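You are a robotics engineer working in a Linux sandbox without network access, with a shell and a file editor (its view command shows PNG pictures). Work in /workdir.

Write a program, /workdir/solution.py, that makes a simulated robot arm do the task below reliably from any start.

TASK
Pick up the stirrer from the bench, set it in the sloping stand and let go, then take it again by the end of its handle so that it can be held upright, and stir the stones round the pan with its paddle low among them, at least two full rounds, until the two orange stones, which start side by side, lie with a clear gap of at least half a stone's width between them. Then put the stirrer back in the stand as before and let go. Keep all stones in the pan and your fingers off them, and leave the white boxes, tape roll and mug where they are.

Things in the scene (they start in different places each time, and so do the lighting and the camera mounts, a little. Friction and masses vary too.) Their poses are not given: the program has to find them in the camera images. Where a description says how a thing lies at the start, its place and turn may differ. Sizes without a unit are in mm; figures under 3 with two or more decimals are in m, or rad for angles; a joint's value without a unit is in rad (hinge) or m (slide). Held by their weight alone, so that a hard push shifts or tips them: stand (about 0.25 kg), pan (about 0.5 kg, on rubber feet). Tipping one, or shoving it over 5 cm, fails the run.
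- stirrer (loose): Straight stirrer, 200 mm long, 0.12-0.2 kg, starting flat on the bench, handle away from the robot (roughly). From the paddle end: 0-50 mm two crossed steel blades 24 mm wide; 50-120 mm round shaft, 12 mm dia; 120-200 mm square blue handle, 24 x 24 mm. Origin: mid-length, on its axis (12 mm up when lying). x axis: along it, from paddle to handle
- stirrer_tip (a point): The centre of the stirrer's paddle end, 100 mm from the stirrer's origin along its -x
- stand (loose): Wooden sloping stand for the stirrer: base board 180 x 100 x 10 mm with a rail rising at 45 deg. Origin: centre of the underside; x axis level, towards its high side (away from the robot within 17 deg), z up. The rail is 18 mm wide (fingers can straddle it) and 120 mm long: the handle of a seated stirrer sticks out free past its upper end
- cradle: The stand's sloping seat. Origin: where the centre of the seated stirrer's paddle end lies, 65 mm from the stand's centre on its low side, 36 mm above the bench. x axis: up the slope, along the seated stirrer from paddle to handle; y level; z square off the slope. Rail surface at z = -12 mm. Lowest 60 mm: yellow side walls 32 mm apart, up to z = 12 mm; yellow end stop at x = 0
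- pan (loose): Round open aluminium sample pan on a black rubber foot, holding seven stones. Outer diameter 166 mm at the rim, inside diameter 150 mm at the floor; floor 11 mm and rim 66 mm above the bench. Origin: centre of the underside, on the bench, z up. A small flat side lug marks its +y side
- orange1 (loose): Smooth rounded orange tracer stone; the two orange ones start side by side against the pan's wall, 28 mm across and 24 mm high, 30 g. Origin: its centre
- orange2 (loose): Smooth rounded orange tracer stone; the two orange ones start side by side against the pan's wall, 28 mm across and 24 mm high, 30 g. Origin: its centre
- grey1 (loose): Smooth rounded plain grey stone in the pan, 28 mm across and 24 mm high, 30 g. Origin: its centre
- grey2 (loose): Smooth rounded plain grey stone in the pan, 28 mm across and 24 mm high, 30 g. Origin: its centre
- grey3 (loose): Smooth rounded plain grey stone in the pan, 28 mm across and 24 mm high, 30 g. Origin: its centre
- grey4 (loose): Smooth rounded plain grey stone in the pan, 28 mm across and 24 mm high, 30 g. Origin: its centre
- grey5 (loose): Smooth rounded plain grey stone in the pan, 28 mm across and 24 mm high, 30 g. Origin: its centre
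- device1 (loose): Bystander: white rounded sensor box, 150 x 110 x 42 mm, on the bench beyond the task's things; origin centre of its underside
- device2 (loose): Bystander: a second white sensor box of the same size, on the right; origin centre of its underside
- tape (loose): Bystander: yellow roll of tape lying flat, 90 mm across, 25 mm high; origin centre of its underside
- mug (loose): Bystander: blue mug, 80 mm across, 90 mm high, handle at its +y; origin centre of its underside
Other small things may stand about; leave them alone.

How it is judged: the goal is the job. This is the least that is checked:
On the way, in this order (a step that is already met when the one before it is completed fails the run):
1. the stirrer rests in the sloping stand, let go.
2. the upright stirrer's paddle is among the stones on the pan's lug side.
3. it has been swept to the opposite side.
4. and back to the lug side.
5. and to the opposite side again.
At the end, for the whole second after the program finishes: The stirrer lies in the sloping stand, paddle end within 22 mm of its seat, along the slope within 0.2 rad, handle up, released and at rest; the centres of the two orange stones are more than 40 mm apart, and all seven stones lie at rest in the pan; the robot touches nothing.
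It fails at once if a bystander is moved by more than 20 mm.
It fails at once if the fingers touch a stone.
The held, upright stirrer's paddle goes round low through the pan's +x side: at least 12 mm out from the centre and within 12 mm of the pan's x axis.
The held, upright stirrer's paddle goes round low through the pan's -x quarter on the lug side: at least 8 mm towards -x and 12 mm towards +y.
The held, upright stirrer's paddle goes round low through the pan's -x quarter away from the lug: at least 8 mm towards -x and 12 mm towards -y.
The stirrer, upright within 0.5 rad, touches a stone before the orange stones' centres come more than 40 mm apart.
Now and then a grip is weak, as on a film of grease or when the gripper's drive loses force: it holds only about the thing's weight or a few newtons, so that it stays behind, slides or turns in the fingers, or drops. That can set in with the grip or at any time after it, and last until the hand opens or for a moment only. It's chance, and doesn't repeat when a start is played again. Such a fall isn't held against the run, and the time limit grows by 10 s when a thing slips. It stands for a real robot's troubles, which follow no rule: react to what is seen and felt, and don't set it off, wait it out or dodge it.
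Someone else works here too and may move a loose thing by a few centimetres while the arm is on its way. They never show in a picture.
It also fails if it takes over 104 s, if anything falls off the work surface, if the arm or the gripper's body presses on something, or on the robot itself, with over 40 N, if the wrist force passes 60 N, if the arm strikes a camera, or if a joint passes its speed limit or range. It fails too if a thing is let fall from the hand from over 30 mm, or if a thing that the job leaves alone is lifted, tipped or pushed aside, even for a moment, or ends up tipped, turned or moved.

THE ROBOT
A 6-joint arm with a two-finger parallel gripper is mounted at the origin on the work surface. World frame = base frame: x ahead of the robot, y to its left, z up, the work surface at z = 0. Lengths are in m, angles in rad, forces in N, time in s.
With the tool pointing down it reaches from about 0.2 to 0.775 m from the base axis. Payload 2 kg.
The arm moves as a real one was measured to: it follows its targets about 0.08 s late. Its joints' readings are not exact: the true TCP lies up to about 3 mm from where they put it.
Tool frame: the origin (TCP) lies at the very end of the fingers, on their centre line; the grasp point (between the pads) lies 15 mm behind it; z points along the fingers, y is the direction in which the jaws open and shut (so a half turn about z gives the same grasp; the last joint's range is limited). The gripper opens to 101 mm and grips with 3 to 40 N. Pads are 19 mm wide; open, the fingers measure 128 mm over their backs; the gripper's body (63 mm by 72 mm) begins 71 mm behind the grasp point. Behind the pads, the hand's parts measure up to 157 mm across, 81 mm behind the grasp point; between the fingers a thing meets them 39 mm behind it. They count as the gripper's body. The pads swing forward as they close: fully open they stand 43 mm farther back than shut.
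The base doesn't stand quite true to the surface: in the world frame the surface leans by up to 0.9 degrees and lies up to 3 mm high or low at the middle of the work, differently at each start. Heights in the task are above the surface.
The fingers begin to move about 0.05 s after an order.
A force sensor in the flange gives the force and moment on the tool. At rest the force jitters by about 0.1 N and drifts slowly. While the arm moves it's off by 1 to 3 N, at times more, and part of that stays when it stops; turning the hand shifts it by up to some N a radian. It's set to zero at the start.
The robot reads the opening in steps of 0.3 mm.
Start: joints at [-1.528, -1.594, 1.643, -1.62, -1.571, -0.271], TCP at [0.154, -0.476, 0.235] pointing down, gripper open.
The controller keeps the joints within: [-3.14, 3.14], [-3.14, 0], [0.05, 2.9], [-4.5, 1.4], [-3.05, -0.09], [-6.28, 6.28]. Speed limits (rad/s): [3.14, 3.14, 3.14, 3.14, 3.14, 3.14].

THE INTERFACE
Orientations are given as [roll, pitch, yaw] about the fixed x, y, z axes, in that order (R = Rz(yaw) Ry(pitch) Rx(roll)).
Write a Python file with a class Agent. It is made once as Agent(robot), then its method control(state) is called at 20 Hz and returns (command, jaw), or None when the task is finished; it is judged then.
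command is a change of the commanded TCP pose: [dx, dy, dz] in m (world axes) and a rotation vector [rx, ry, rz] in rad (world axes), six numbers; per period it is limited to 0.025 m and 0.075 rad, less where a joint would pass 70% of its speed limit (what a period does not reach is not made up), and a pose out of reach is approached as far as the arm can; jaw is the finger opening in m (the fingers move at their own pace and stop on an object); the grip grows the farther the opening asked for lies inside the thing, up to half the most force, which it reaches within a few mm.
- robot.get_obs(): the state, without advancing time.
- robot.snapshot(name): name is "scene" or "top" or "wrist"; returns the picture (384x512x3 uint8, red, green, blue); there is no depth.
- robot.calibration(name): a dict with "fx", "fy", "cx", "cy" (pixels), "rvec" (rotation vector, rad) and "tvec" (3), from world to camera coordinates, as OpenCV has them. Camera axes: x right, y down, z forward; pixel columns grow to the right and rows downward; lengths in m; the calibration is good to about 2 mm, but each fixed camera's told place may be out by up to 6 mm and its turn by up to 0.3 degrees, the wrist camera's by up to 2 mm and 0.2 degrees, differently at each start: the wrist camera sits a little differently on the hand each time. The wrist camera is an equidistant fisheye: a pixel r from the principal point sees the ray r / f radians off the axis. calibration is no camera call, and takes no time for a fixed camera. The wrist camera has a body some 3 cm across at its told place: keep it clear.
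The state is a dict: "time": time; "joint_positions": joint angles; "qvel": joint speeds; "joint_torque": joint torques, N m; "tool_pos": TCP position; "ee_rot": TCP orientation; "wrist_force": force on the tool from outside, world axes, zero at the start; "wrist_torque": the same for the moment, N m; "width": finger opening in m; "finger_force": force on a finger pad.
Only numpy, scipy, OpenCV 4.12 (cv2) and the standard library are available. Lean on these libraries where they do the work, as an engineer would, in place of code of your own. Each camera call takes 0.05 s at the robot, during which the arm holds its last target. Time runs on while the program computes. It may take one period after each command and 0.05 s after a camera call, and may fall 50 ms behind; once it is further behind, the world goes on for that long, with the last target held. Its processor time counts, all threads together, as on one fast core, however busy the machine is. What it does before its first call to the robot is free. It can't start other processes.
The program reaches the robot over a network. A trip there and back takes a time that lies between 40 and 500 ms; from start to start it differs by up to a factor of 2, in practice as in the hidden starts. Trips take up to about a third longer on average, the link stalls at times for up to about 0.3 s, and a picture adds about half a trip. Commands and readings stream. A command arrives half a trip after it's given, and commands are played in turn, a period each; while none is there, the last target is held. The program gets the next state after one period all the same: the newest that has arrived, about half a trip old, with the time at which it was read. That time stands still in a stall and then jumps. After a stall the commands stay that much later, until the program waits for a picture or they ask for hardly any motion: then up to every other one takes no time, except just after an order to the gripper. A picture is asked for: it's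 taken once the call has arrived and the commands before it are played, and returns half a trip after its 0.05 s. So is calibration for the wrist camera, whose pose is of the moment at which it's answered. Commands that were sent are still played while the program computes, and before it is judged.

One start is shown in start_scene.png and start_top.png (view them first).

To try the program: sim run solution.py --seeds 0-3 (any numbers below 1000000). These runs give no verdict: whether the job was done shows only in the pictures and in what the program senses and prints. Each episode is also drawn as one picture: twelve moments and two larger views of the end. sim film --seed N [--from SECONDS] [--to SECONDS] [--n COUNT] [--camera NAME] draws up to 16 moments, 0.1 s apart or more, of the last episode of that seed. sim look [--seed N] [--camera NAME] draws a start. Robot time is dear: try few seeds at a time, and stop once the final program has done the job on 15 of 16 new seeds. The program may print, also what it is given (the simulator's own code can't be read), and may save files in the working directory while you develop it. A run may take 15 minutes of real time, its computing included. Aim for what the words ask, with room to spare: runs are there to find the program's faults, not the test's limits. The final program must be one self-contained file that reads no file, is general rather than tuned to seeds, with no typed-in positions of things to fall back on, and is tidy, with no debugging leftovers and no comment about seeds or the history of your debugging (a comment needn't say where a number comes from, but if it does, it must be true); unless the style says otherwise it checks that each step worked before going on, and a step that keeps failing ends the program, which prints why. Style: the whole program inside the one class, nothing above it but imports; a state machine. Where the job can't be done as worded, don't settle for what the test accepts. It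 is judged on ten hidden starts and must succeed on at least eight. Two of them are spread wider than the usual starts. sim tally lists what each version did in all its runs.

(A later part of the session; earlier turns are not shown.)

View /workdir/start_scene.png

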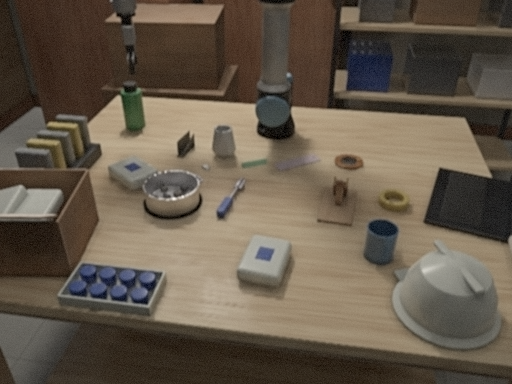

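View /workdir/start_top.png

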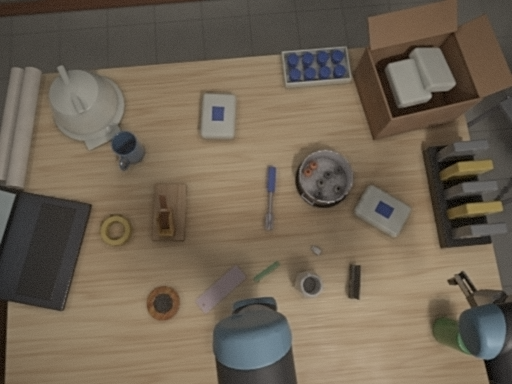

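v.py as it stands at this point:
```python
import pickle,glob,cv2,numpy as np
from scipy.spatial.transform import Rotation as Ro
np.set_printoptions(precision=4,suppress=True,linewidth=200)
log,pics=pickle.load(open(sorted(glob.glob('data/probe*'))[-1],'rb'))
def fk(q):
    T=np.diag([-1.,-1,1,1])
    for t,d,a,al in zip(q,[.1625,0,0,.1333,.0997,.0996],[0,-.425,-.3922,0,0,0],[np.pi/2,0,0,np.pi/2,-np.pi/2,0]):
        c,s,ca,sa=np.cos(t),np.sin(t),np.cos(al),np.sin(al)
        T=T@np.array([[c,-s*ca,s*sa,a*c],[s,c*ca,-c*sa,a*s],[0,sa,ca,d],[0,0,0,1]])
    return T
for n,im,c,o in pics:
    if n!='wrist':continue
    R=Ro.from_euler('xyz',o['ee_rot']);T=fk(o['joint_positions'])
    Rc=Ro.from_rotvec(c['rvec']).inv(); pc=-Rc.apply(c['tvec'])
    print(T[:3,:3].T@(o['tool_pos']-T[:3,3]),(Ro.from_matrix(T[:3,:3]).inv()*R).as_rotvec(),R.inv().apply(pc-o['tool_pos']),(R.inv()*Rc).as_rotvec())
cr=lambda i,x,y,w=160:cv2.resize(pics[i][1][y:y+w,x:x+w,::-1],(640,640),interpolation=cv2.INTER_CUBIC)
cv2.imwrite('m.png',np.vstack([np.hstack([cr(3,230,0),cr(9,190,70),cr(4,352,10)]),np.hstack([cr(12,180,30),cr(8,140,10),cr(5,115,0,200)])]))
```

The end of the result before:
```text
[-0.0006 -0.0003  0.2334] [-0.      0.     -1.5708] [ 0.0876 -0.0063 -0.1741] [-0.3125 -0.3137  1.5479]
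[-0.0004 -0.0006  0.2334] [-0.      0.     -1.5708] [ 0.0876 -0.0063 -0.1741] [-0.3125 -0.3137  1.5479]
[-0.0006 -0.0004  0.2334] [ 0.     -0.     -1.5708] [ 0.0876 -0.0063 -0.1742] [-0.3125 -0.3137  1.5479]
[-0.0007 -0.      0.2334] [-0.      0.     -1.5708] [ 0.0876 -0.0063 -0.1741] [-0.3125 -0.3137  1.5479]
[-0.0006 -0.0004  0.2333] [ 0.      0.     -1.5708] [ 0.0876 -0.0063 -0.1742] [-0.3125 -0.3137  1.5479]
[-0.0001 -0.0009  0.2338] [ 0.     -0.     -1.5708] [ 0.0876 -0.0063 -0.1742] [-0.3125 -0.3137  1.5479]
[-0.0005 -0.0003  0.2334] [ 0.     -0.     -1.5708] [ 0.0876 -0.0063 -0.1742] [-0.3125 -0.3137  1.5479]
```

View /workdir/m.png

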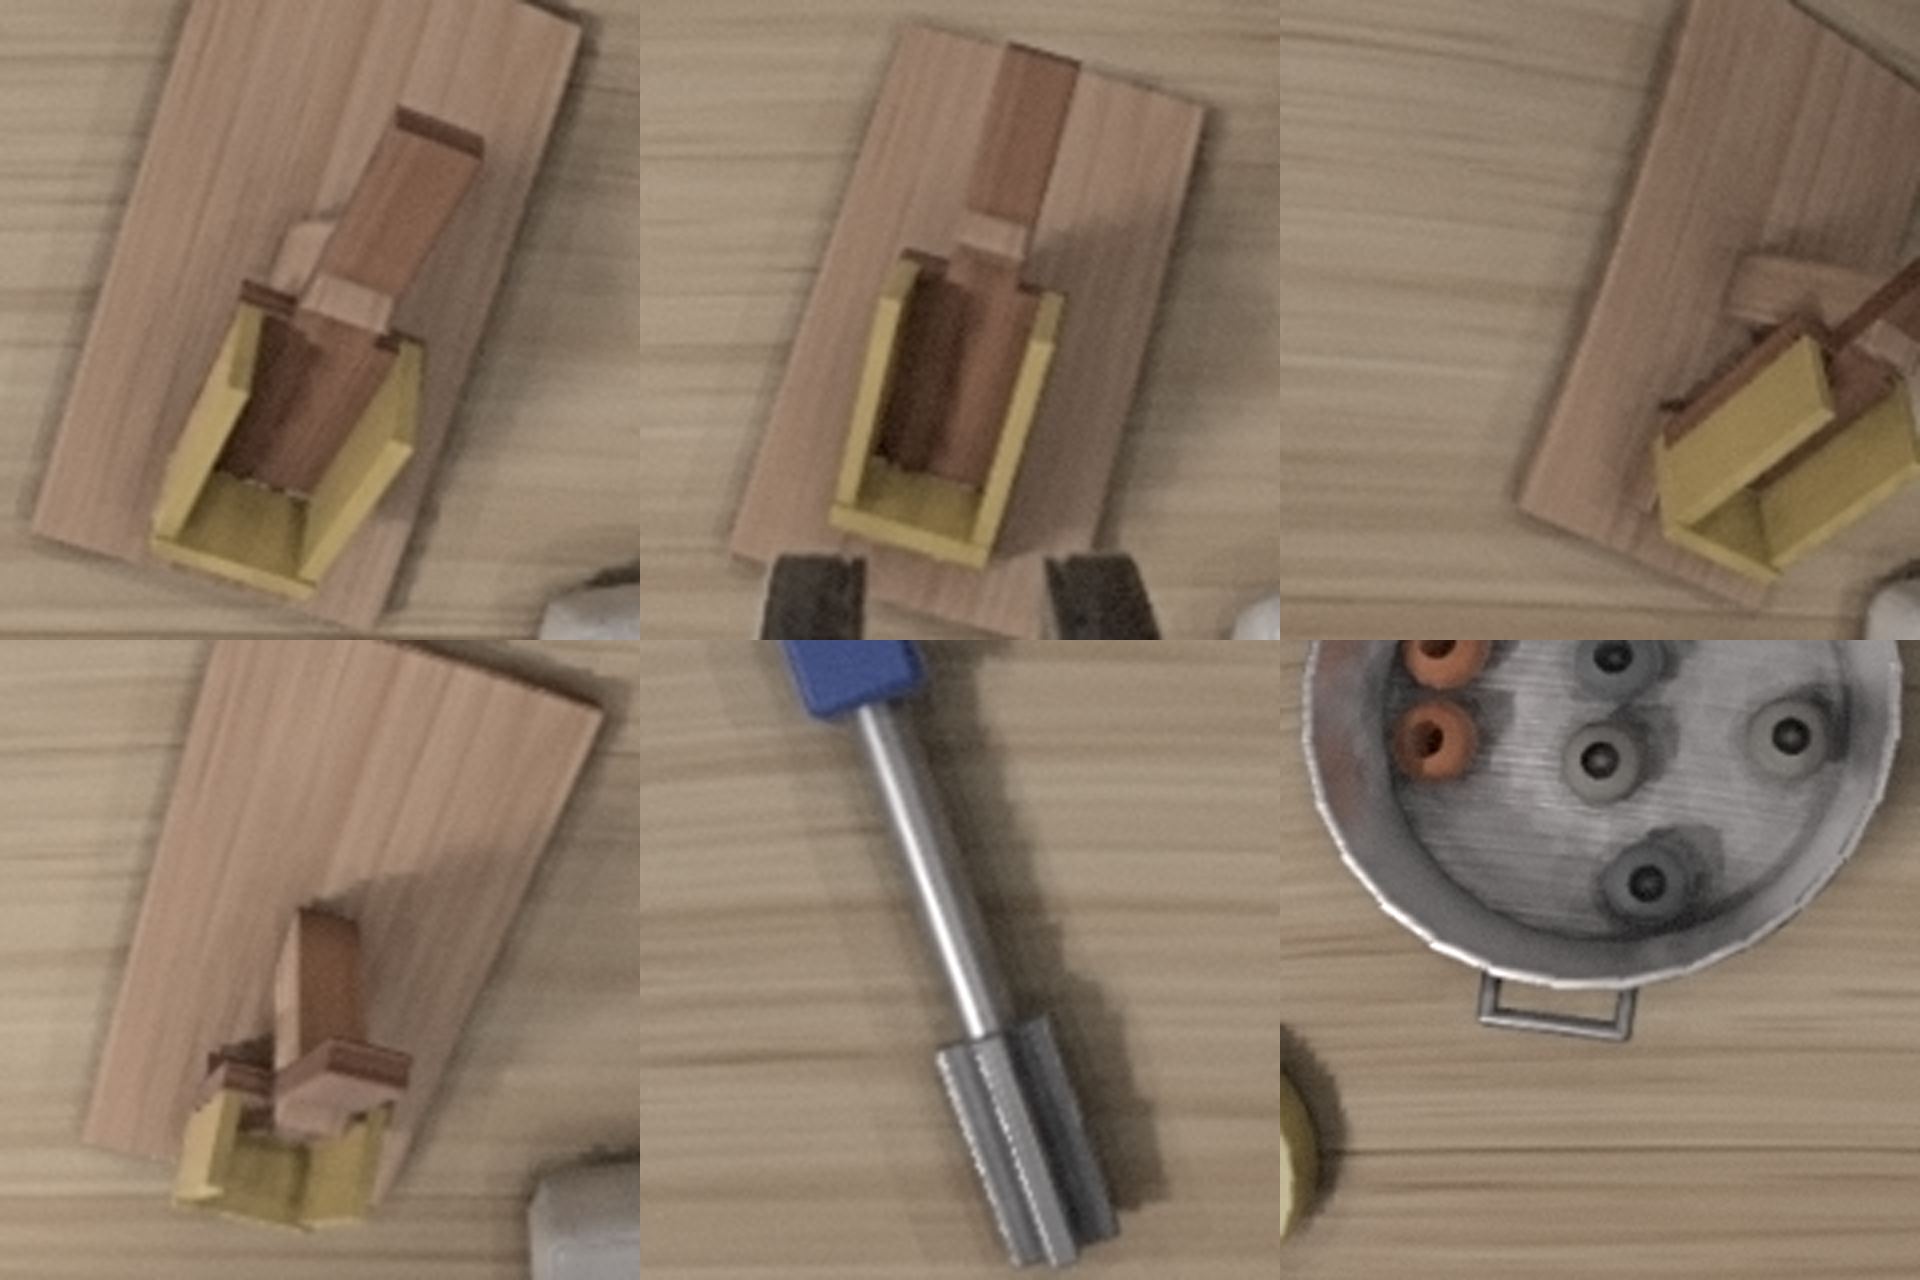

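```bash
cd /workdir; cat > v.py <<'E'
import cv2,numpy as np
rows=[]
for f in ['data/p9.png','data/p5.png','pics/look_10.png','pics/look_13.png','pics/look_7.png']:
    im=cv2.imread(f); g=np.log(cv2.GaussianBlur(im.astype(np.float32),(0,0),0.7)+10)
    u=g[...,2]-g[...,1]; v=g[...,1]-g[...,0]
    print(np.median(u[100:250,150:400]),np.median(v[100:250,150:400]))
    c=lambda a,lo,hi:cv2.applyColorMap(np.clip((a-lo)/(hi-lo)*255,0,255).astype(np.uint8),cv2.COLORMAP_TURBO)
    rows.append(np.hstack([im,c(u,-.1,.5),c(v,-.1,.7),c(v-u,-.2,.5)]))
cv2.imwrite('m.png',np.vstack(rows))
E
python3 v.py
```

View /workdir/m.png

```text
0.12219477 0.15437675
0.12789917 0.16078615
0.13886869 0.25024128
0.17154431 0.19607139
0.11986971 0.2515838
```

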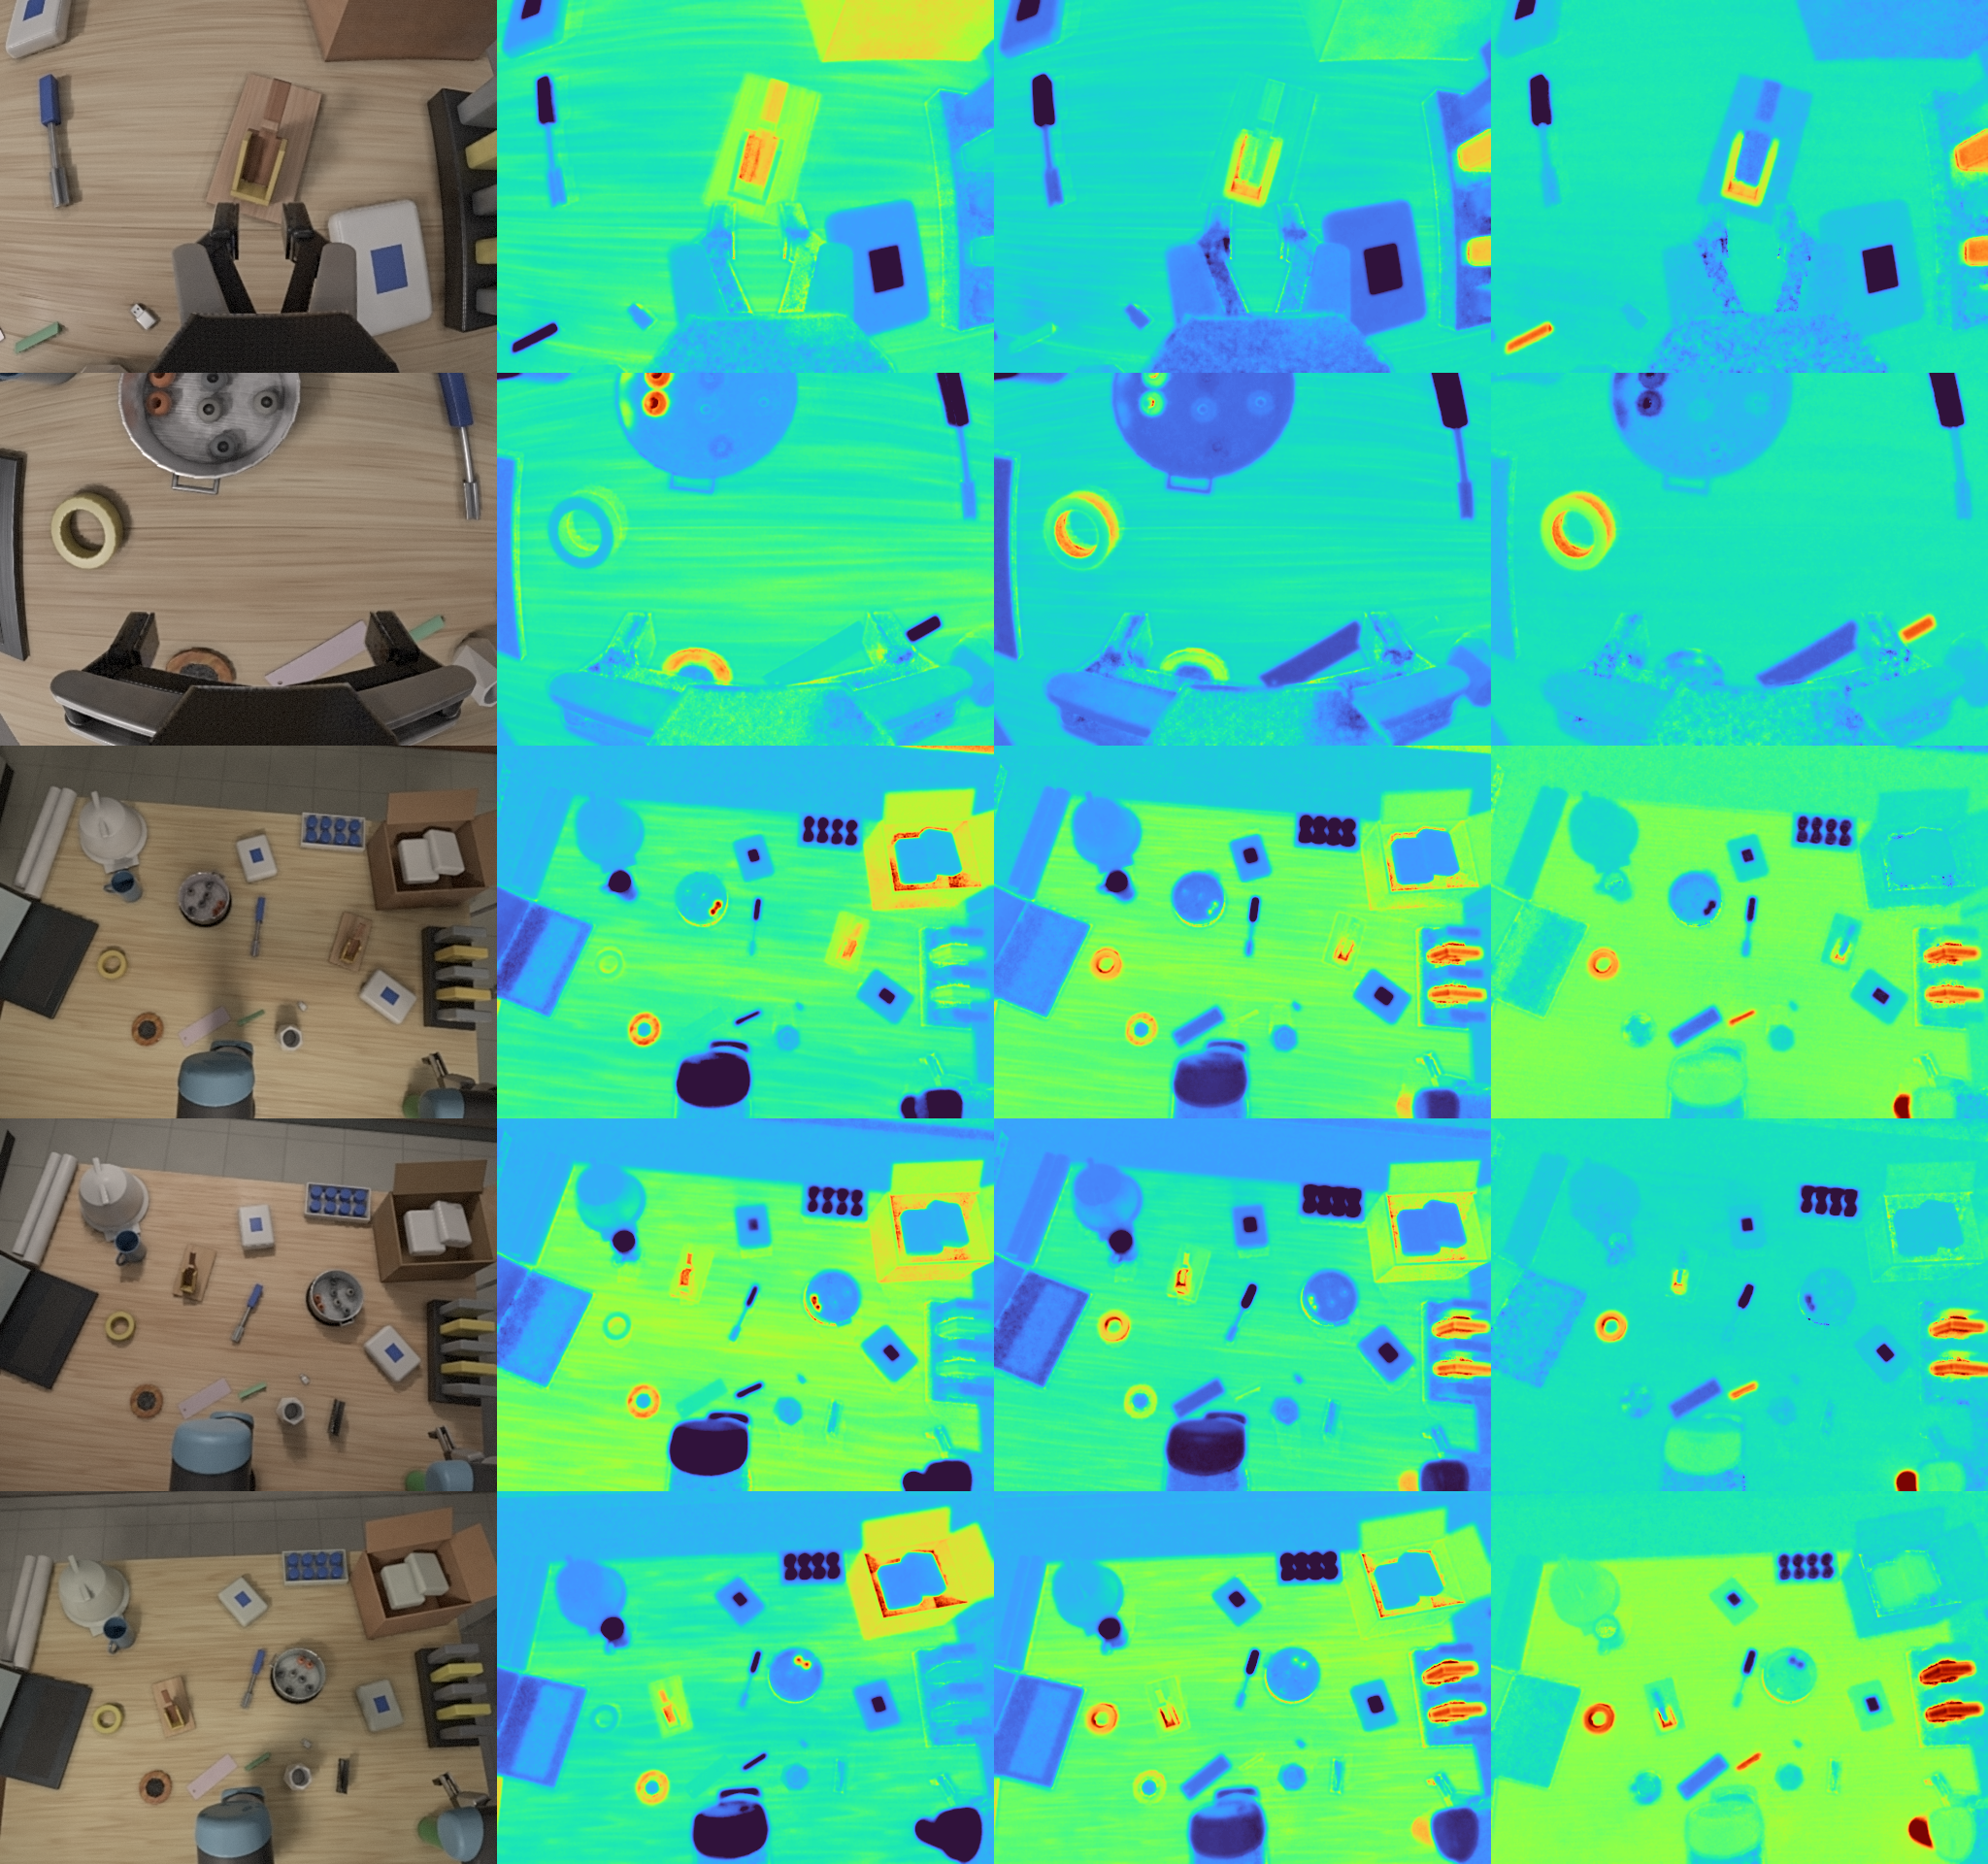

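```bash
cd /workdir; cat > vision.part <<'E'
    # ------------------------------------------------------------------ geometry

    @staticmethod
    def pose(position=(0, 0, 0), yaw=0.0, rise=0.0):
        """4x4 pose whose x axis heads along yaw and climbs by rise."""
        T = np.eye(4)
        T[:3, :3] = Rotation.from_euler("ZY", [yaw, -rise]).as_matrix()
        T[:3, 3] = position
        return T

    @staticmethod
    def apply(T, points):
        return np.asarray(points, float) @ T[:3, :3].T + T[:3, 3]

    @staticmethod
    def yaw_of(T):
        """Heading taken from the y axis, so that it is defined for an upright x axis too."""
        return np.arctan2(-T[0, 1], T[1, 1])

    @staticmethod
    def rise_of(T):
        return np.arctan2(T[2, 0], T[2, 2])

    @staticmethod
    def turn_between(A, B):
        return Rotation.from_matrix(B[:3, :3] @ A[:3, :3].T).as_rotvec()

    @staticmethod
    def grid(xs, ys, zs):
        """All combinations of coordinates given in mm, as points in m."""
        return np.array(list(itertools.product(xs, ys, zs)), float) / 1000

    @staticmethod
    def ring(radius, z, count):
        a = np.linspace(0, 2 * np.pi, count, endpoint=False)
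        return np.c_[radius * np.cos(a), radius * np.sin(a), np.full(count, z)]

    def build_models(self):
        """Each model has convex parts (colour, corners) for edge fitting, and probes
        (colour, points that have it, points that lack it) for the coarse search."""
        grid, ring = self.grid, self.ring
        self.cradle = self.pose((-0.065, 0, 0.036), rise=np.pi / 4)

        def sloped(*coordinates):
            return self.apply(self.cradle, grid(*coordinates))

        self.stand_model = dict(
            pivot=self.apply(self.cradle, (0.03, 0, 0)),
            parts=[("yellow", sloped((-5, 60), (16, 21), (-12, 12))),
                   ("yellow", sloped((-5, 60), (-21, -16), (-12, 12))),
                   ("yellow", sloped((-5, 0), (-21, 21), (-12, 12))),
                   ("brown", sloped((55, 120), (-9, 9), (-20, -12)))],
            probes=[("yellow", sloped((5, 20, 35, 50), (18,), (8,)), sloped((10, 40), (36,), (8,))),
                    ("yellow", sloped((5, 20, 35, 50), (-18,), (8,)), sloped((10, 40), (-36,), (8,))),
                    ("yellow", sloped((-1,), (-12, 0, 12), (6,)), sloped((-25,), (-12, 0, 12), (12,))),
                    ("brown", sloped((85, 98, 112), (-5, 5), (-12,)), sloped((85, 112), (-24, 24), (-12,)))])
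        self.pan_model = dict(
            pivot=np.zeros(3),
            parts=[("steel", ring(0.083, self.PAN_RIM, 64))],
            probes=[("steel", inner, outer) for inner, outer in zip(
                np.split(ring(0.072, self.PAN_RIM, 24), 4), np.split(ring(0.096, self.PAN_RIM, 24), 4))])
        # The stirrer's frame has its origin at the paddle end and x towards the handle.
        shaft = np.vstack([ring(0.006, x, 12)[:, ::-1] for x in (0.045, 0.125)])
        handle = np.vstack([grid((120, 200), (-10.5, 10.5), (-10.5, 10.5)),
                            grid((121.5, 198.5), (-12, 12), (-10.5, 10.5)),
                            grid((121.5, 198.5), (-10.5, 10.5), (-12, 12))])
        paddle = np.vstack([grid((0, 50), (-12, 12), (-2, 2)), grid((0, 50), (-2, 2), (-12, 12))])
        self.stirrer_model = dict(
            pivot=np.array([self.HANDLE_MIDDLE, 0, 0]),
            parts=[("blue", handle), ("steel", shaft), ("steel", paddle)],
            probes=[("blue", grid((126, 138, 150), (-6, 6), (0,)), grid((126, 138, 150), (-24, 24), (0,))),
                    ("blue", grid((170, 182, 194), (-6, 6), (0,)), grid((170, 182, 194), (-24, 24), (0,))),
                    ("blue", grid((124, 160, 196), (0,), (0,)), grid((95, 225), (0,), (0,))),
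                    ("steel", grid((8, 24, 40, 65, 90), (0,), (0,)), grid((10, 40, 80), (-22, 22), (0,)))])

    # ------------------------------------------------------------------ vision

    def make_view(self, image, calibration, camera, fisheye):
        """Colour maps of a picture, taken relative to the bench's wood to cancel the lighting."""
        rgb = cv2.GaussianBlur(image.astype(np.float32), (0, 0), 0.7)
        r, g, b = rgb[::4, ::4].reshape(-1, 3).T
        wood = (g > 60) & (r > 1.06 * g) & (r < 1.3 * g) & (g > 1.12 * b) & (g < 1.5 * b)
        bench = np.median(np.c_[r, g, b][wood if wood.any() else ...], axis=0)
        r, g, b = cv2.split(rgb / bench)
        light = (r + g + b) / 3
        contrast = dict(blue=b - g, steel=b - r, yellow=2 * g - r - b, brown=r - g, orange=r - g)
        share = {name: np.clip((contrast[name] / (light + 0.1) - low) / (high - low), 0, 1)
                 for name, (low, high) in self.COLOUR_RAMPS.items()}
        share["steel"] *= 1 - share["blue"]
        return SimpleNamespace(
            contrast=contrast, share=share, light=light, camera=camera, fisheye=fisheye,
            focal=np.array([calibration["fx"], calibration["fy"]]),
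            centre=np.array([calibration["cx"], calibration["cy"]]))

    @staticmethod
    def camera_pose(calibration):
        T = np.eye(4)
        T[:3, :3] = Rotation.from_rotvec(np.ravel(calibration["rvec"])).as_matrix()
        T[:3, 3] = np.ravel(calibration["tvec"])
        return np.linalg.inv(T)

    @staticmethod
    def project(view, points):
        p = (points - view.camera[:3, 3]) @ view.camera[:3, :3]
        if view.fisheye:
            off_axis = np.hypot(p[..., 0], p[..., 1]) + 1e-12
            scale = np.arctan2(off_axis, p[..., 2]) / off_axis
        else:
            scale = 1 / p[..., 2]
        return p[..., :2] * scale[..., None] * view.focal + view.centre

    @staticmethod
    def unproject(view, pixel, height):
        """The point at the given height that a pixel sees."""
        xy = (np.asarray(pixel) - view.centre) / view.focal
        if view.fisheye:
            angle = np.linalg.norm(xy) + 1e-12
            xy = xy * np.tan(angle) / angle
        ray, eye = view.camera[:3, :3] @ np.r_[xy, 1], view.camera[:3, 3]
        return eye + ray * (height - eye[2]) / ray[2]

    @staticmethod
    def sample(image, pixels, outside=0.0):
        return ndimage.map_coordinates(image, [pixels[..., 1], pixels[..., 0]], order=1, cval=outside)

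    @staticmethod
    def blobs(mask, least_area):
        """Centres and areas of a mask's patches, the largest first."""
        _, _, stats, centres = cv2.connectedComponentsWithStats(mask.astype(np.uint8))
        found = zip(centres[1:], stats[1:, cv2.CC_STAT_AREA])
        return sorted((blob for blob in found if blob[1] >= least_area), key=lambda blob: -blob[1])

    def search(self, model, views, candidates):
        """The candidate pose whose colours match best, and its score (0 to 1)."""
        candidates = np.asarray(candidates)
        turns, places = candidates[:, :3, :3].transpose(0, 2, 1), candidates[:, None, :3, 3]
        scores = []
        for view, (colour, inside, outside) in itertools.product(views, model["probes"]):
            has, lacks = (self.sample(view.share[colour], self.project(view, points @ turns + places)).mean(1)
                          for points in (inside, outside))
            scores.append(np.maximum(has - lacks, 0.05))
        scores = np.exp(np.log(scores).mean(0))
        return candidates[scores.argmax()], scores.max()

    def find_edges(self, model, view, T, reach, cover):
        """Matches points of the model's outline to colour edges within reach (pixels).
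        Returns the points, their normals, the edge pixels, and how many points were tried."""
        corners = [self.project(view, self.apply(T, points)).astype(np.float32) for _, points in model["parts"]]
        covers = [self.project(view, points).astype(np.float32) for points in cover]
        hulls = [cv2.convexHull(pixels) for pixels in corners + covers]
        steps = np.arange(-reach, reach + 0.1, 0.25)
        matches, tried = [], 0
        for index, (colour, points) in enumerate(model["parts"]):
            order = cv2.convexHull(corners[index], returnPoints=False).ravel()
            spots, ahead = [], []
            for i, j in zip(order, np.roll(order, -1)):
                count = int(np.linalg.norm(corners[index][j] - corners[index][i]) / 4 + 0.7)
                for f in (np.arange(count) + 0.5) / max(count, 1):
                    spots.append(points[i] + f * (points[j] - points[i]))
                    ahead.append(spots[-1] + 0.01 * (points[j] - points[i]))
            spots, ahead = np.reshape(spots, (-1, 3)), np.reshape(ahead, (-1, 3))
            pixels = self.project(view, self.apply(T, spots))
            normals = (self.project(view, self.apply(T, ahead)) - pixels)[:, ::-1] * (1, -1)
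            normals /= np.linalg.norm(normals, axis=1, keepdims=True)
            others = hulls[:index] + hulls[index + 1:]
            clear = np.array([all(cv2.pointPolygonTest(hull, tuple(pixel), True) < -1.5 for hull in others)
                              for pixel in pixels], bool)
            line = pixels[:, None] + steps[:, None] * normals[:, None]
            gap = 1.5 * normals[:, None]
            drop = (self.sample(view.contrast[colour], line - gap, np.nan)
                    - self.sample(view.contrast[colour], line + gap, np.nan))
            clear &= ~np.isnan(drop[:, len(steps) // 2])
            drop = np.nan_to_num(drop) * (self.sample(view.share[colour], line - 1.5 * gap) > 0.25)
            drop *= 1 - 0.3 * (steps / reach) ** 2
            best = drop.argmax(1)
            good = clear & (drop.max(1) > self.EDGE_STEP[colour]) & (np.abs(steps[best]) < reach)
            matches.append((spots[good], normals[good], line[np.arange(len(best)), best][good]))
            tried += clear.sum()
        return *(np.vstack(column) for column in zip(*matches)), tried

    def refine(self, model, views, start, spread, cover=(), reaches=(8, 5, 3)):
        """Fits the model's outline to the pictures. spread says how far start may be off along
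        and about its own axes. Returns the pose and the share of the outline that fits."""
        spread = np.asarray(spread, float)

        def moved(x):
            step = np.eye(4)
            step[:3, :3] = cv2.Rodrigues(x[3:] * spread[3:])[0]
            step[:3, 3] = x[:3] * spread[:3] + model["pivot"] - step[:3, :3] @ model["pivot"]
            return start @ step

        def misses(x, edges):
            T = moved(x)
            return [((self.project(view, self.apply(T, spots)) - pixels) * normals).sum(1)
                    for view, (spots, normals, pixels, _) in zip(views, edges)]

        def residuals(x, edges, scale):
            miss = np.concatenate(misses(x, edges)) / scale
            return np.r_[0.4 * scale * np.sign(miss) * np.sqrt(np.log1p(miss ** 2)), x]

        x = np.zeros(6)
        for reach in reaches:
            edges = [self.find_edges(model, view, moved(x), reach, cover) for view in views]
            x = least_squares(residuals, x, args=(edges, reach / 4), method="lm", ftol=1e-3, max_nfev=80).x
        fit = min((np.abs(miss) < 1.5).sum() / max(found[3], 20) for miss, found in zip(misses(x, edges), edges))
        return moved(x), fit

    def spread_out(self, places, turns):
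        """Candidate poses: every place with every one of the given turns."""
        candidates = np.tile(np.asarray(turns), (len(places), 1, 1))
        candidates[:, :3, 3] += np.repeat(places, len(turns), axis=0)
        return candidates

    def turns_about_pivot(self, model, yaws, rises=(0.0,)):
        to_pivot = self.pose(-model["pivot"])
        return [self.pose(yaw=yaw, rise=rise) @ to_pivot for yaw in yaws for rise in rises]
E
cat > head0.part <<'E'
import itertools
from types import SimpleNamespace
import cv2
import numpy as np
from scipy import ndimage
from scipy.optimize import least_squares
from scipy.spatial.transform import Rotation
class Agent:
    PAN_RIM=0.066; HANDLE_MIDDLE=0.16
    COLOUR_RAMPS = dict(blue=(0.25, 0.5), steel=(0.06, 0.18), yellow=(0.03, 0.15), brown=(0.04, 0.17), orange=(0.2, 0.4))
    EDGE_STEP = dict(blue=0.08, steel=0.03, yellow=0.03, brown=0.015)
E
cat head0.part vision.part > vis0.py
cat > draw.py <<'E'
import cv2,numpy as np
def overlay(A,im,v,items,S=3):
    o=cv2.resize(np.ascontiguousarray(im[...,::-1]),None,fx=S,fy=S,interpolation=cv2.INTER_CUBIC)
    for m,T in items:
        for c,p in m['parts']:
            P=A.apply(T,p); px=A.project(v,P).astype(np.float32); h=cv2.convexHull(px,returnPoints=False).ravel()
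            L=np.vstack([np.linspace(P[i],P[j],6) for i,j in zip(h,np.roll(h,-1))])
            cv2.polylines(o,[((A.project(v,L)+.5)*S*16-8).astype(np.int32)],True,(0,255,0),1,cv2.LINE_AA,4)
    return o
E
cat > v.py <<'E'
import pickle,glob,cv2,numpy as np,time
from vis0 import Agent
from draw import overlay
np.set_printoptions(precision=4,suppress=True,linewidth=200)
log,pics=pickle.load(open(sorted(glob.glob('data/probe*'))[-1],'rb'))
A=Agent();A.build_models()
V=[A.make_view(im,c,A.camera_pose(c),n=='wrist') for n,im,c,o in pics]
top=V[0]; t=time.time()
pl=[A.unproject(top,p[::-1]*2,0.057) for p in np.argwhere(cv2.dilate(top.share['yellow'],np.ones((9,9)))[::2,::2]>.5)]
pl=np.array([p for p in pl if .25<np.hypot(*p[:2])<.8])
S,sc=A.search(A.stand_model,[top],A.spread_out(pl,A.turns_about_pivot(A.stand_model,np.linspace(-.45,.45,7)))); print(len(pl),S[:3,3],A.yaw_of(S),sc,time.time()-t)
P,sc=A.search(A.pan_model,[top],A.spread_out(A.grid(range(250,800,8),range(-600,600,8),[0]),[np.eye(4)]));print(P[:3,3],sc,time.time()-t)
pl=np.array([A.unproject(top,c,0.012) for c,a in A.blobs(top.share['blue']>.5,30)])
R,sc=A.search(A.stirrer_model,[top],A.spread_out(pl,A.turns_about_pivot(A.stirrer_model,np.arange(-3.14,3.14,.06))));print(R[:3,3],A.yaw_of(R),sc,time.time()-t)
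res={}
for nm,m,T,sets in [('stand',A.stand_model,S,[[0],[3],[4],[9],[12],[3,4],[3,9],[3,4,9]]),('pan',A.pan_model,P,[[0],[5]]),('stir',A.stirrer_model,R,[[0],[3],[4],[8],[9],[3,4,8,9]])]:
    for s in sets:
        t=time.time();F,q=A.refine(m,[V[i] for i in s],T,[.02,.02,.006,.005,.005,.2],reaches=(12,8,5,3));print(nm,s,F[:3,3],A.yaw_of(F),q,time.time()-t)
    res[nm]=(m,F)
O={i:overlay(A,pics[i][1],V[i],res.values(),4) for i in (3,4,5,8,9,12)}
cr=lambda i,x,y,w=160:cv2.resize(O[i][4*y:4*(y+w),4*x:4*(x+w)],(640,640),interpolation=cv2.INTER_AREA)
cv2.imwrite('m.png',np.vstack([np.hstack([cr(3,230,0),cr(9,190,70),cr(4,352,10)]),np.hstack([cr(9,0,65),cr(8,140,10),cr(5,115,0,200)])]))
E
python3 v.py
```

View /workdir/m.png

```text
1544 [ 0.5383 -0.3519 -0.0002] -0.30000000000000004 0.78439146 0.05864691734313965
[0.578 0.248 0.   ] 0.90351105 0.1053926944732666
[ 0.4572 -0.0788  0.012 ] 0.28000000000000297 0.98024595 0.11068129539489746
stand [0] [ 0.5352 -0.3477 -0.0002] -0.26244197129809077 0.6923076923076923 0.014817237854003906
stand [3] [ 0.5288 -0.3469  0.0026] -0.2963995280031995 0.7692307692307693 0.021309852600097656
stand [4] [ 0.5275 -0.3453  0.0024] -0.30700543517196244 0.8985507246376812 0.018889427185058594
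stand [9] [ 0.5272 -0.3462  0.0031] -0.30679040912013417 0.8807339449541285 0.02135753631591797
stand [12] [ 0.5281 -0.3472  0.0017] -0.30416262722651705 0.6415094339622641 0.01956033706665039
stand [3, 4] [ 0.5285 -0.347   0.0015] -0.29808633586670524 0.7846153846153846 0.033158302307128906
stand [3, 9] [ 0.528  -0.3464  0.0029] -0.3018973057777678 0.8365384615384616 0.03630399703979492
stand [3, 4, 9] [ 0.528  -0.3465  0.002 ] -0.30408206563299167 0.8269230769230769 0.05033063888549805
pan [0] [0.5817 0.2471 0.0022] 0.0002596028274366662 0.953125 0.011500120162963867
pan [5] [0.5755 0.2447 0.0045] -0.010217768819035305 1.0 0.01557469367980957
stir [0] [ 0.4608 -0.0797  0.0117] 0.2970539980414553 1.0 0.011737346649169922
stir [3] [ 0.4498 -0.0796  0.0104] 0.31441999086580946 0.788235294117647 0.01813054084777832
stir [4] [ 0.452  -0.0838  0.0119] 0.3151454266262033 0.5975609756097561 0.019252777099609375
stir [8] [ 0.4522 -0.0838  0.0125] 0.3126820264577121 0.61 0.02066779136657715
stir [9] [ 0.4544 -0.0794  0.009 ] 0.33168034460815204 0.8 0.017415285110473633
stir [3, 4, 8, 9] [ 0.453  -0.0841  0.0168] 0.3191994853611083 0.5346534653465347 0.05493664741516113
```

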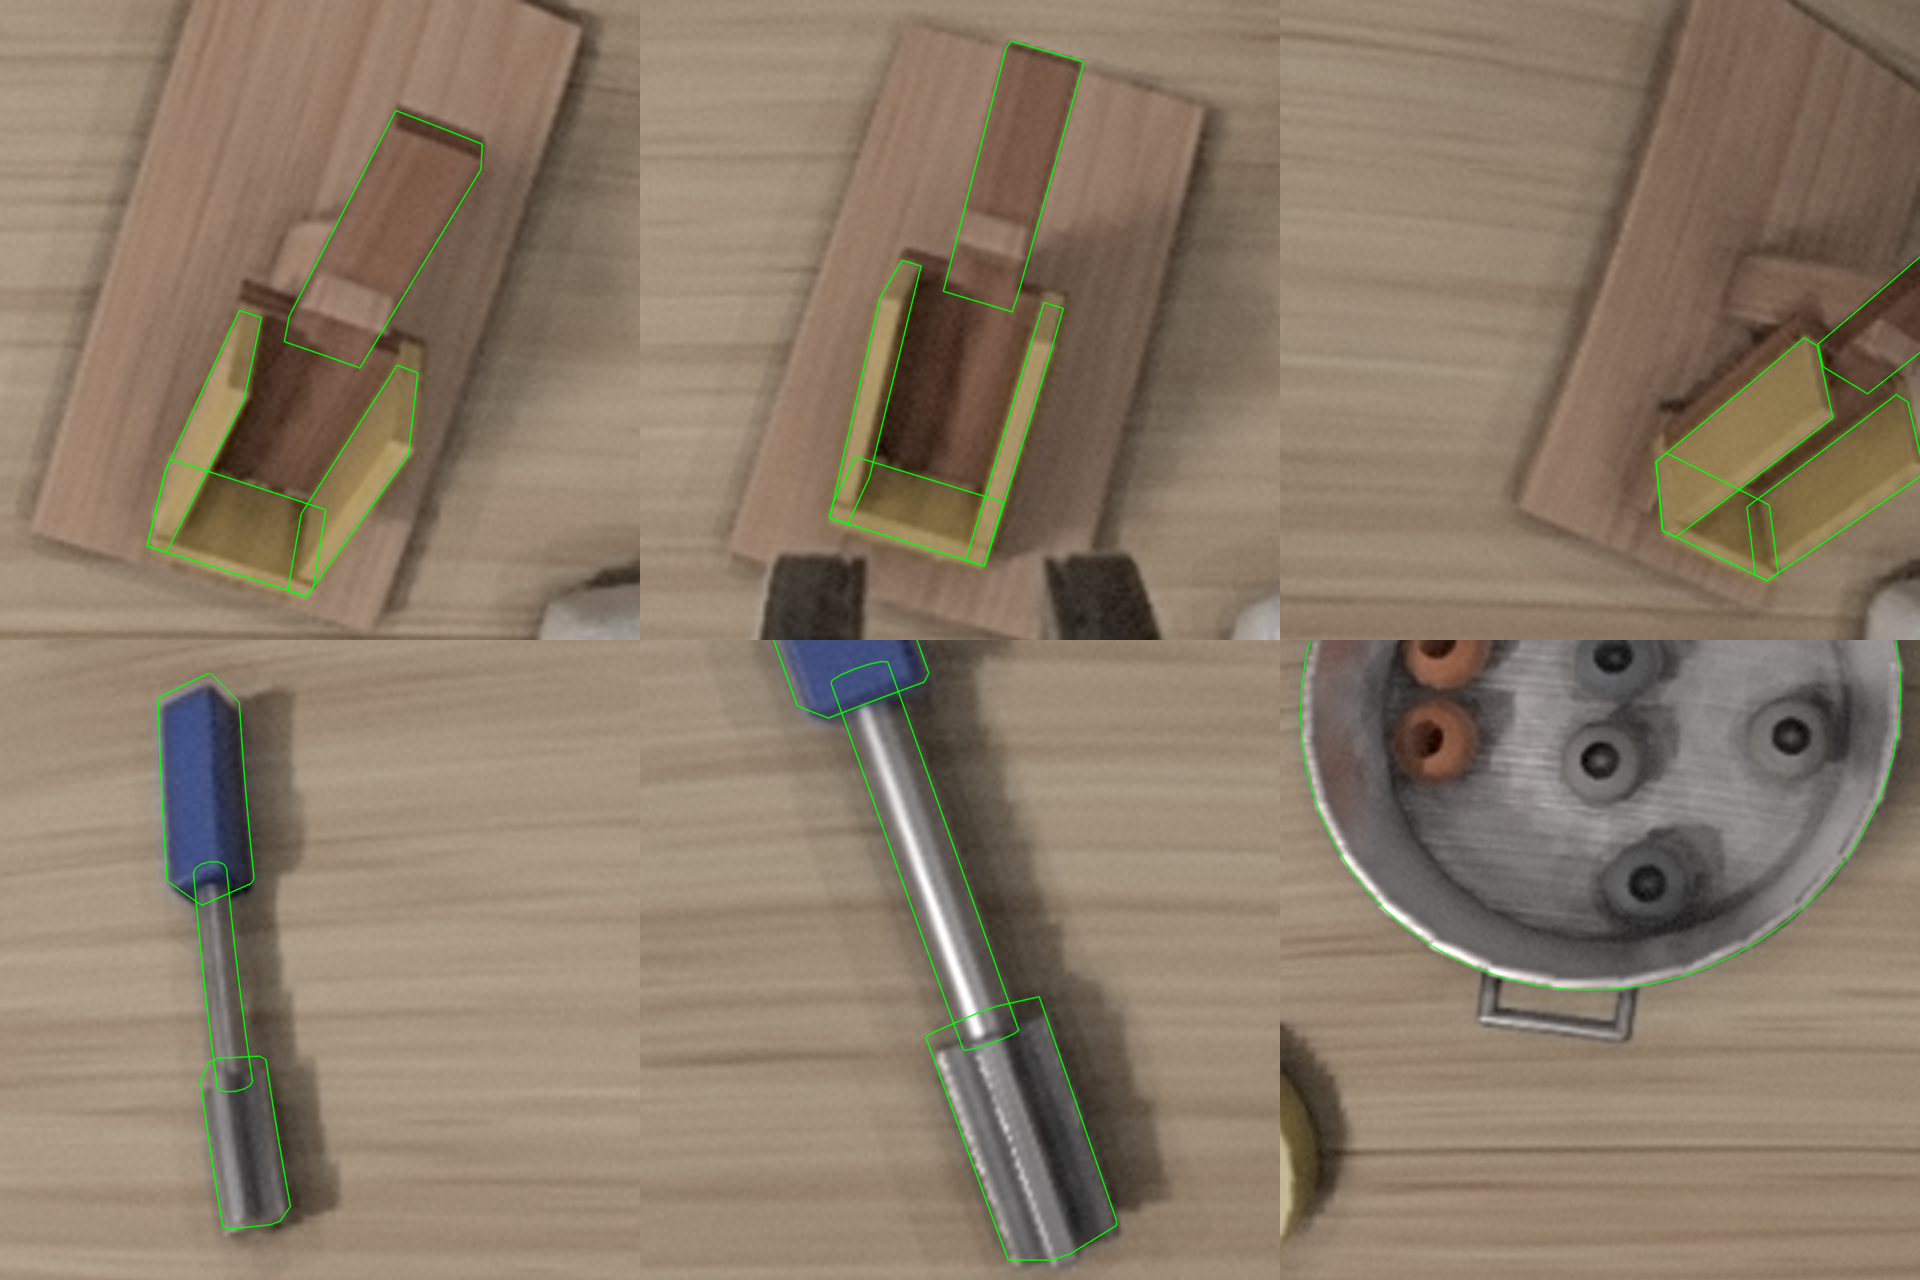

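```bash
cd /workdir; cat >> v.py <<'E'
print()
for nm,ids in (('stir',(3,4,8,9)),('stand',(3,4,9))):
  m,F=res[nm]
  for i in ids:
    sp,n,px,tr=A.find_edges(m,V[i],F,5,())
    d=-((A.project(V[i],A.apply(F,sp))-px)*n).sum(1)
    if nm=='stir':
      for lo,hi in ((0,.051),(.051,.119),(.119,.21)):
        k=(sp[:,0]>=lo)&(sp[:,0]<hi)
        print(i,lo,[ (round(float(np.median(d[k&c])),2),int((k&c).sum())) if (k&c).any() else None for c in (n[:,0]<-.8,n[:,0]>.8,n[:,1]<-.7,n[:,1]>.7)],tr)
    else: print(i,np.percentile(d,[10,50,90]),len(d),tr)
v=V[8]
for y in (15,60,130):
    x={15:170,60:195,130:212}[y]
    print((v.contrast['steel'][y,x:x+50]*100).astype(int));print((v.light[y,x:x+50]*100).astype(int))
E
python3 v.py | tail -24
```

```text

3 0 [(0.25, 11), (-1.75, 11), (-2.5, 1), (1.12, 6)] 86
3 0.051 [(-0.38, 12), (-4.0, 12), None, None] 86
3 0.119 [(0.0, 15), (-1.75, 13), None, (-0.63, 4)] 86
4 0 [(0.25, 11), (-0.25, 11), (-3.75, 2), (-0.12, 6)] 81
4 0.051 [(-2.0, 15), (-2.75, 11), None, None] 81
4 0.119 [(-0.75, 8), (-1.25, 8), None, (0.25, 3)] 81
8 0 [(-0.25, 14), (0.0, 15), (-4.75, 3), (-0.13, 8)] 101
8 0.051 [(-3.0, 21), (-3.75, 21), None, None] 101
8 0.119 [(-1.25, 6), (-0.75, 5), None, (-0.25, 5)] 101
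9 0 [(-1.5, 10), (-1.0, 11), (-2.0, 1), (-0.5, 5)] 78
9 0.051 [(-0.5, 10), (-2.75, 10), None, None] 78
9 0.119 [(-0.25, 11), (-2.25, 11), (-1.75, 5), (-0.5, 3)] 78
3 [-0.25  0.5   1.25] 90 104
4 [-0.475  0.25   1.475] 62 66
9 [-0.6   0.25  1.  ] 97 109
[ 2  2  3  6 11 19 30 40 50 58 63 65 67 68 68 68 69 68 69 69 69 69 69 68 68 68 68 68 68 68 68 68 68 67 66 62 55 47 38 30 23 15  8  4  1  1  0  0  0  0]
[87 85 83 83 83 85 84 80 77 77 75 73 72 72 72 72 72 72 72 72 74 73 73 72 71 70 70 71 72 72 72 72 71 71 72 69 61 50 45 47 53 51 47 46 48 51 51 51 55 56]
[ 4  3  3  3  4  4  5  8 12 17 26 39 48 45 36 30 27 24 19 14 10  8  6  3  0  0  0  0  0  0  0  1  1  1  0  1  1  0  1  0  0  0  1  2  3  3  3  3  3  3]
[ 98  94  90  89  87  84  81  81  82  89 111 146 171 161 131 110 102  95  82  70  65  63  61  55  48  45  44  47  47  48  52  57  59  60  62  65  67  68  70  73  74  78  83  89  95  98 102 104 105
 105]
[ 1  1  1  1  2  3  6 14 27 31 29 26 26 26 25 22 21 27 35 35 31 29 27 26 24 18 11  8  7  9 11 12 12 14 16 17 17 16  9  4  1  0  0  0  0  0  0  0  0  0]
[ 95  93  91  88  86  81  80  94 122 126 109  93  90  91  87  77  74  92 122 122 109 102  97  94  89  70  50  36  32  35  39  42  43  48  56  63  69  68  54  43  42  43  45  46  48  49  52  56  59
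  60]
```

```bash
cd /workdir; python3 - <<'E'
s=open('vision.part').read()
s=s.replace('''        contrast = dict(blue=b - g, steel=b - r, yellow=2 * g - r - b, brown=r - g, orange=r - g)
        share = {name: np.clip((contrast[name] / (light + 0.1) - low) / (high - low), 0, 1)''','''        r, g, b = np.array([r, g, b]) / (cv2.GaussianBlur(light, (0, 0), 1.6) + 0.1)
        contrast = dict(blue=b - g, steel=b - r, yellow=2 * g - r - b, brown=r - g, orange=r - g)
        share = {name: np.clip((contrast[name] - low) / (high - low), 0, 1)''')
s=s.replace('10.5','9.5').replace('121.5, 198.5','122.5, 197.5')
open('vision.part','w').write(s)
E
cat head0.part vision.part > vis0.py; python3 v.py | head -33
```

```text
1411 [ 0.5324 -0.3454 -0.0002] -0.30000000000000004 0.8202918 0.05338144302368164
[0.578 0.248 0.   ] 0.8983072 0.10362839698791504
[ 0.4579 -0.0785  0.012 ] 0.28000000000000297 0.9710408 0.11061620712280273
stand [0] [ 0.5349 -0.3481  0.0001] -0.2548275256193569 0.6923076923076923 0.015438556671142578
stand [3] [ 0.5287 -0.3468  0.0032] -0.2984732142715965 0.7884615384615384 0.019570112228393555
stand [4] [ 0.5274 -0.3448  0.0031] -0.31576767187154725 0.8676470588235294 0.01951122283935547
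stand [9] [ 0.5277 -0.3464  0.002 ] -0.3053514139552167 0.8440366972477065 0.01965618133544922
stand [12] [ 0.5273 -0.3473  0.0005] -0.3068885172718949 0.660377358490566 0.01699066162109375
stand [3, 4] [ 0.5287 -0.347   0.002 ] -0.3044545023427769 0.7403846153846154 0.0351409912109375
stand [3, 9] [ 0.5282 -0.3466  0.0028] -0.3016081274279217 0.75 0.03655433654785156
stand [3, 4, 9] [ 0.5283 -0.3466  0.0022] -0.30462926204344903 0.7307692307692307 0.0500946044921875
pan [0] [0.582  0.2471 0.0022] -0.0017258082620070013 0.84375 0.014835596084594727
pan [5] [0.5756 0.2445 0.0052] 0.003746720541459724 1.0 0.018349409103393555
stir [0] [ 0.461  -0.0796  0.0117] 0.29041553067471415 1.0 0.011276960372924805
stir [3] [ 0.4498 -0.0797  0.011 ] 0.3094789273501385 0.8235294117647058 0.016349315643310547
stir [4] [ 0.4515 -0.0839  0.0119] 0.3143668888138556 0.8765432098765432 0.01668858528137207
stir [8] [ 0.4519 -0.0839  0.012 ] 0.3124257290723439 0.7272727272727273 0.019713878631591797
stir [9] [ 0.4538 -0.0789  0.0086] 0.32457712701560304 0.7922077922077922 0.015646934509277344
stir [3, 4, 8, 9] [ 0.4522 -0.0844  0.0175] 0.3143757524839437 0.675 0.0532987117767334

3 0 [(0.25, 11), (-1.25, 11), (-1.75, 1), (0.5, 6)] 85
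3 0.051 [(-0.25, 13), (-3.0, 13), None, None] 85
3 0.119 [(-0.25, 14), (-1.25, 12), None, (-0.5, 3)] 85
4 0 [(0.25, 12), (0.0, 12), (-2.75, 2), (-0.63, 6)] 82
4 0.051 [(-1.5, 15), (-0.75, 15), None, None] 82
4 0.119 [(-0.25, 9), (-0.75, 8), None, (0.5, 3)] 82
8 0 [(-0.25, 15), (0.0, 15), (-3.75, 4), (-1.13, 8)] 99
8 0.051 [(-2.5, 21), (0.0, 21), None, None] 99
8 0.119 [(-0.75, 6), (-1.0, 5), None, (0.25, 3)] 99
9 0 [(-1.62, 10), (-0.5, 11), (-2.0, 1), (-1.0, 5)] 80
9 0.051 [(-0.38, 10), (-2.75, 10), None, None] 80
9 0.119 [(-0.5, 12), (-1.5, 12), (-2.62, 6), (0.0, 3)] 80
3 [-0.    0.75  1.8 ] 89 104
```

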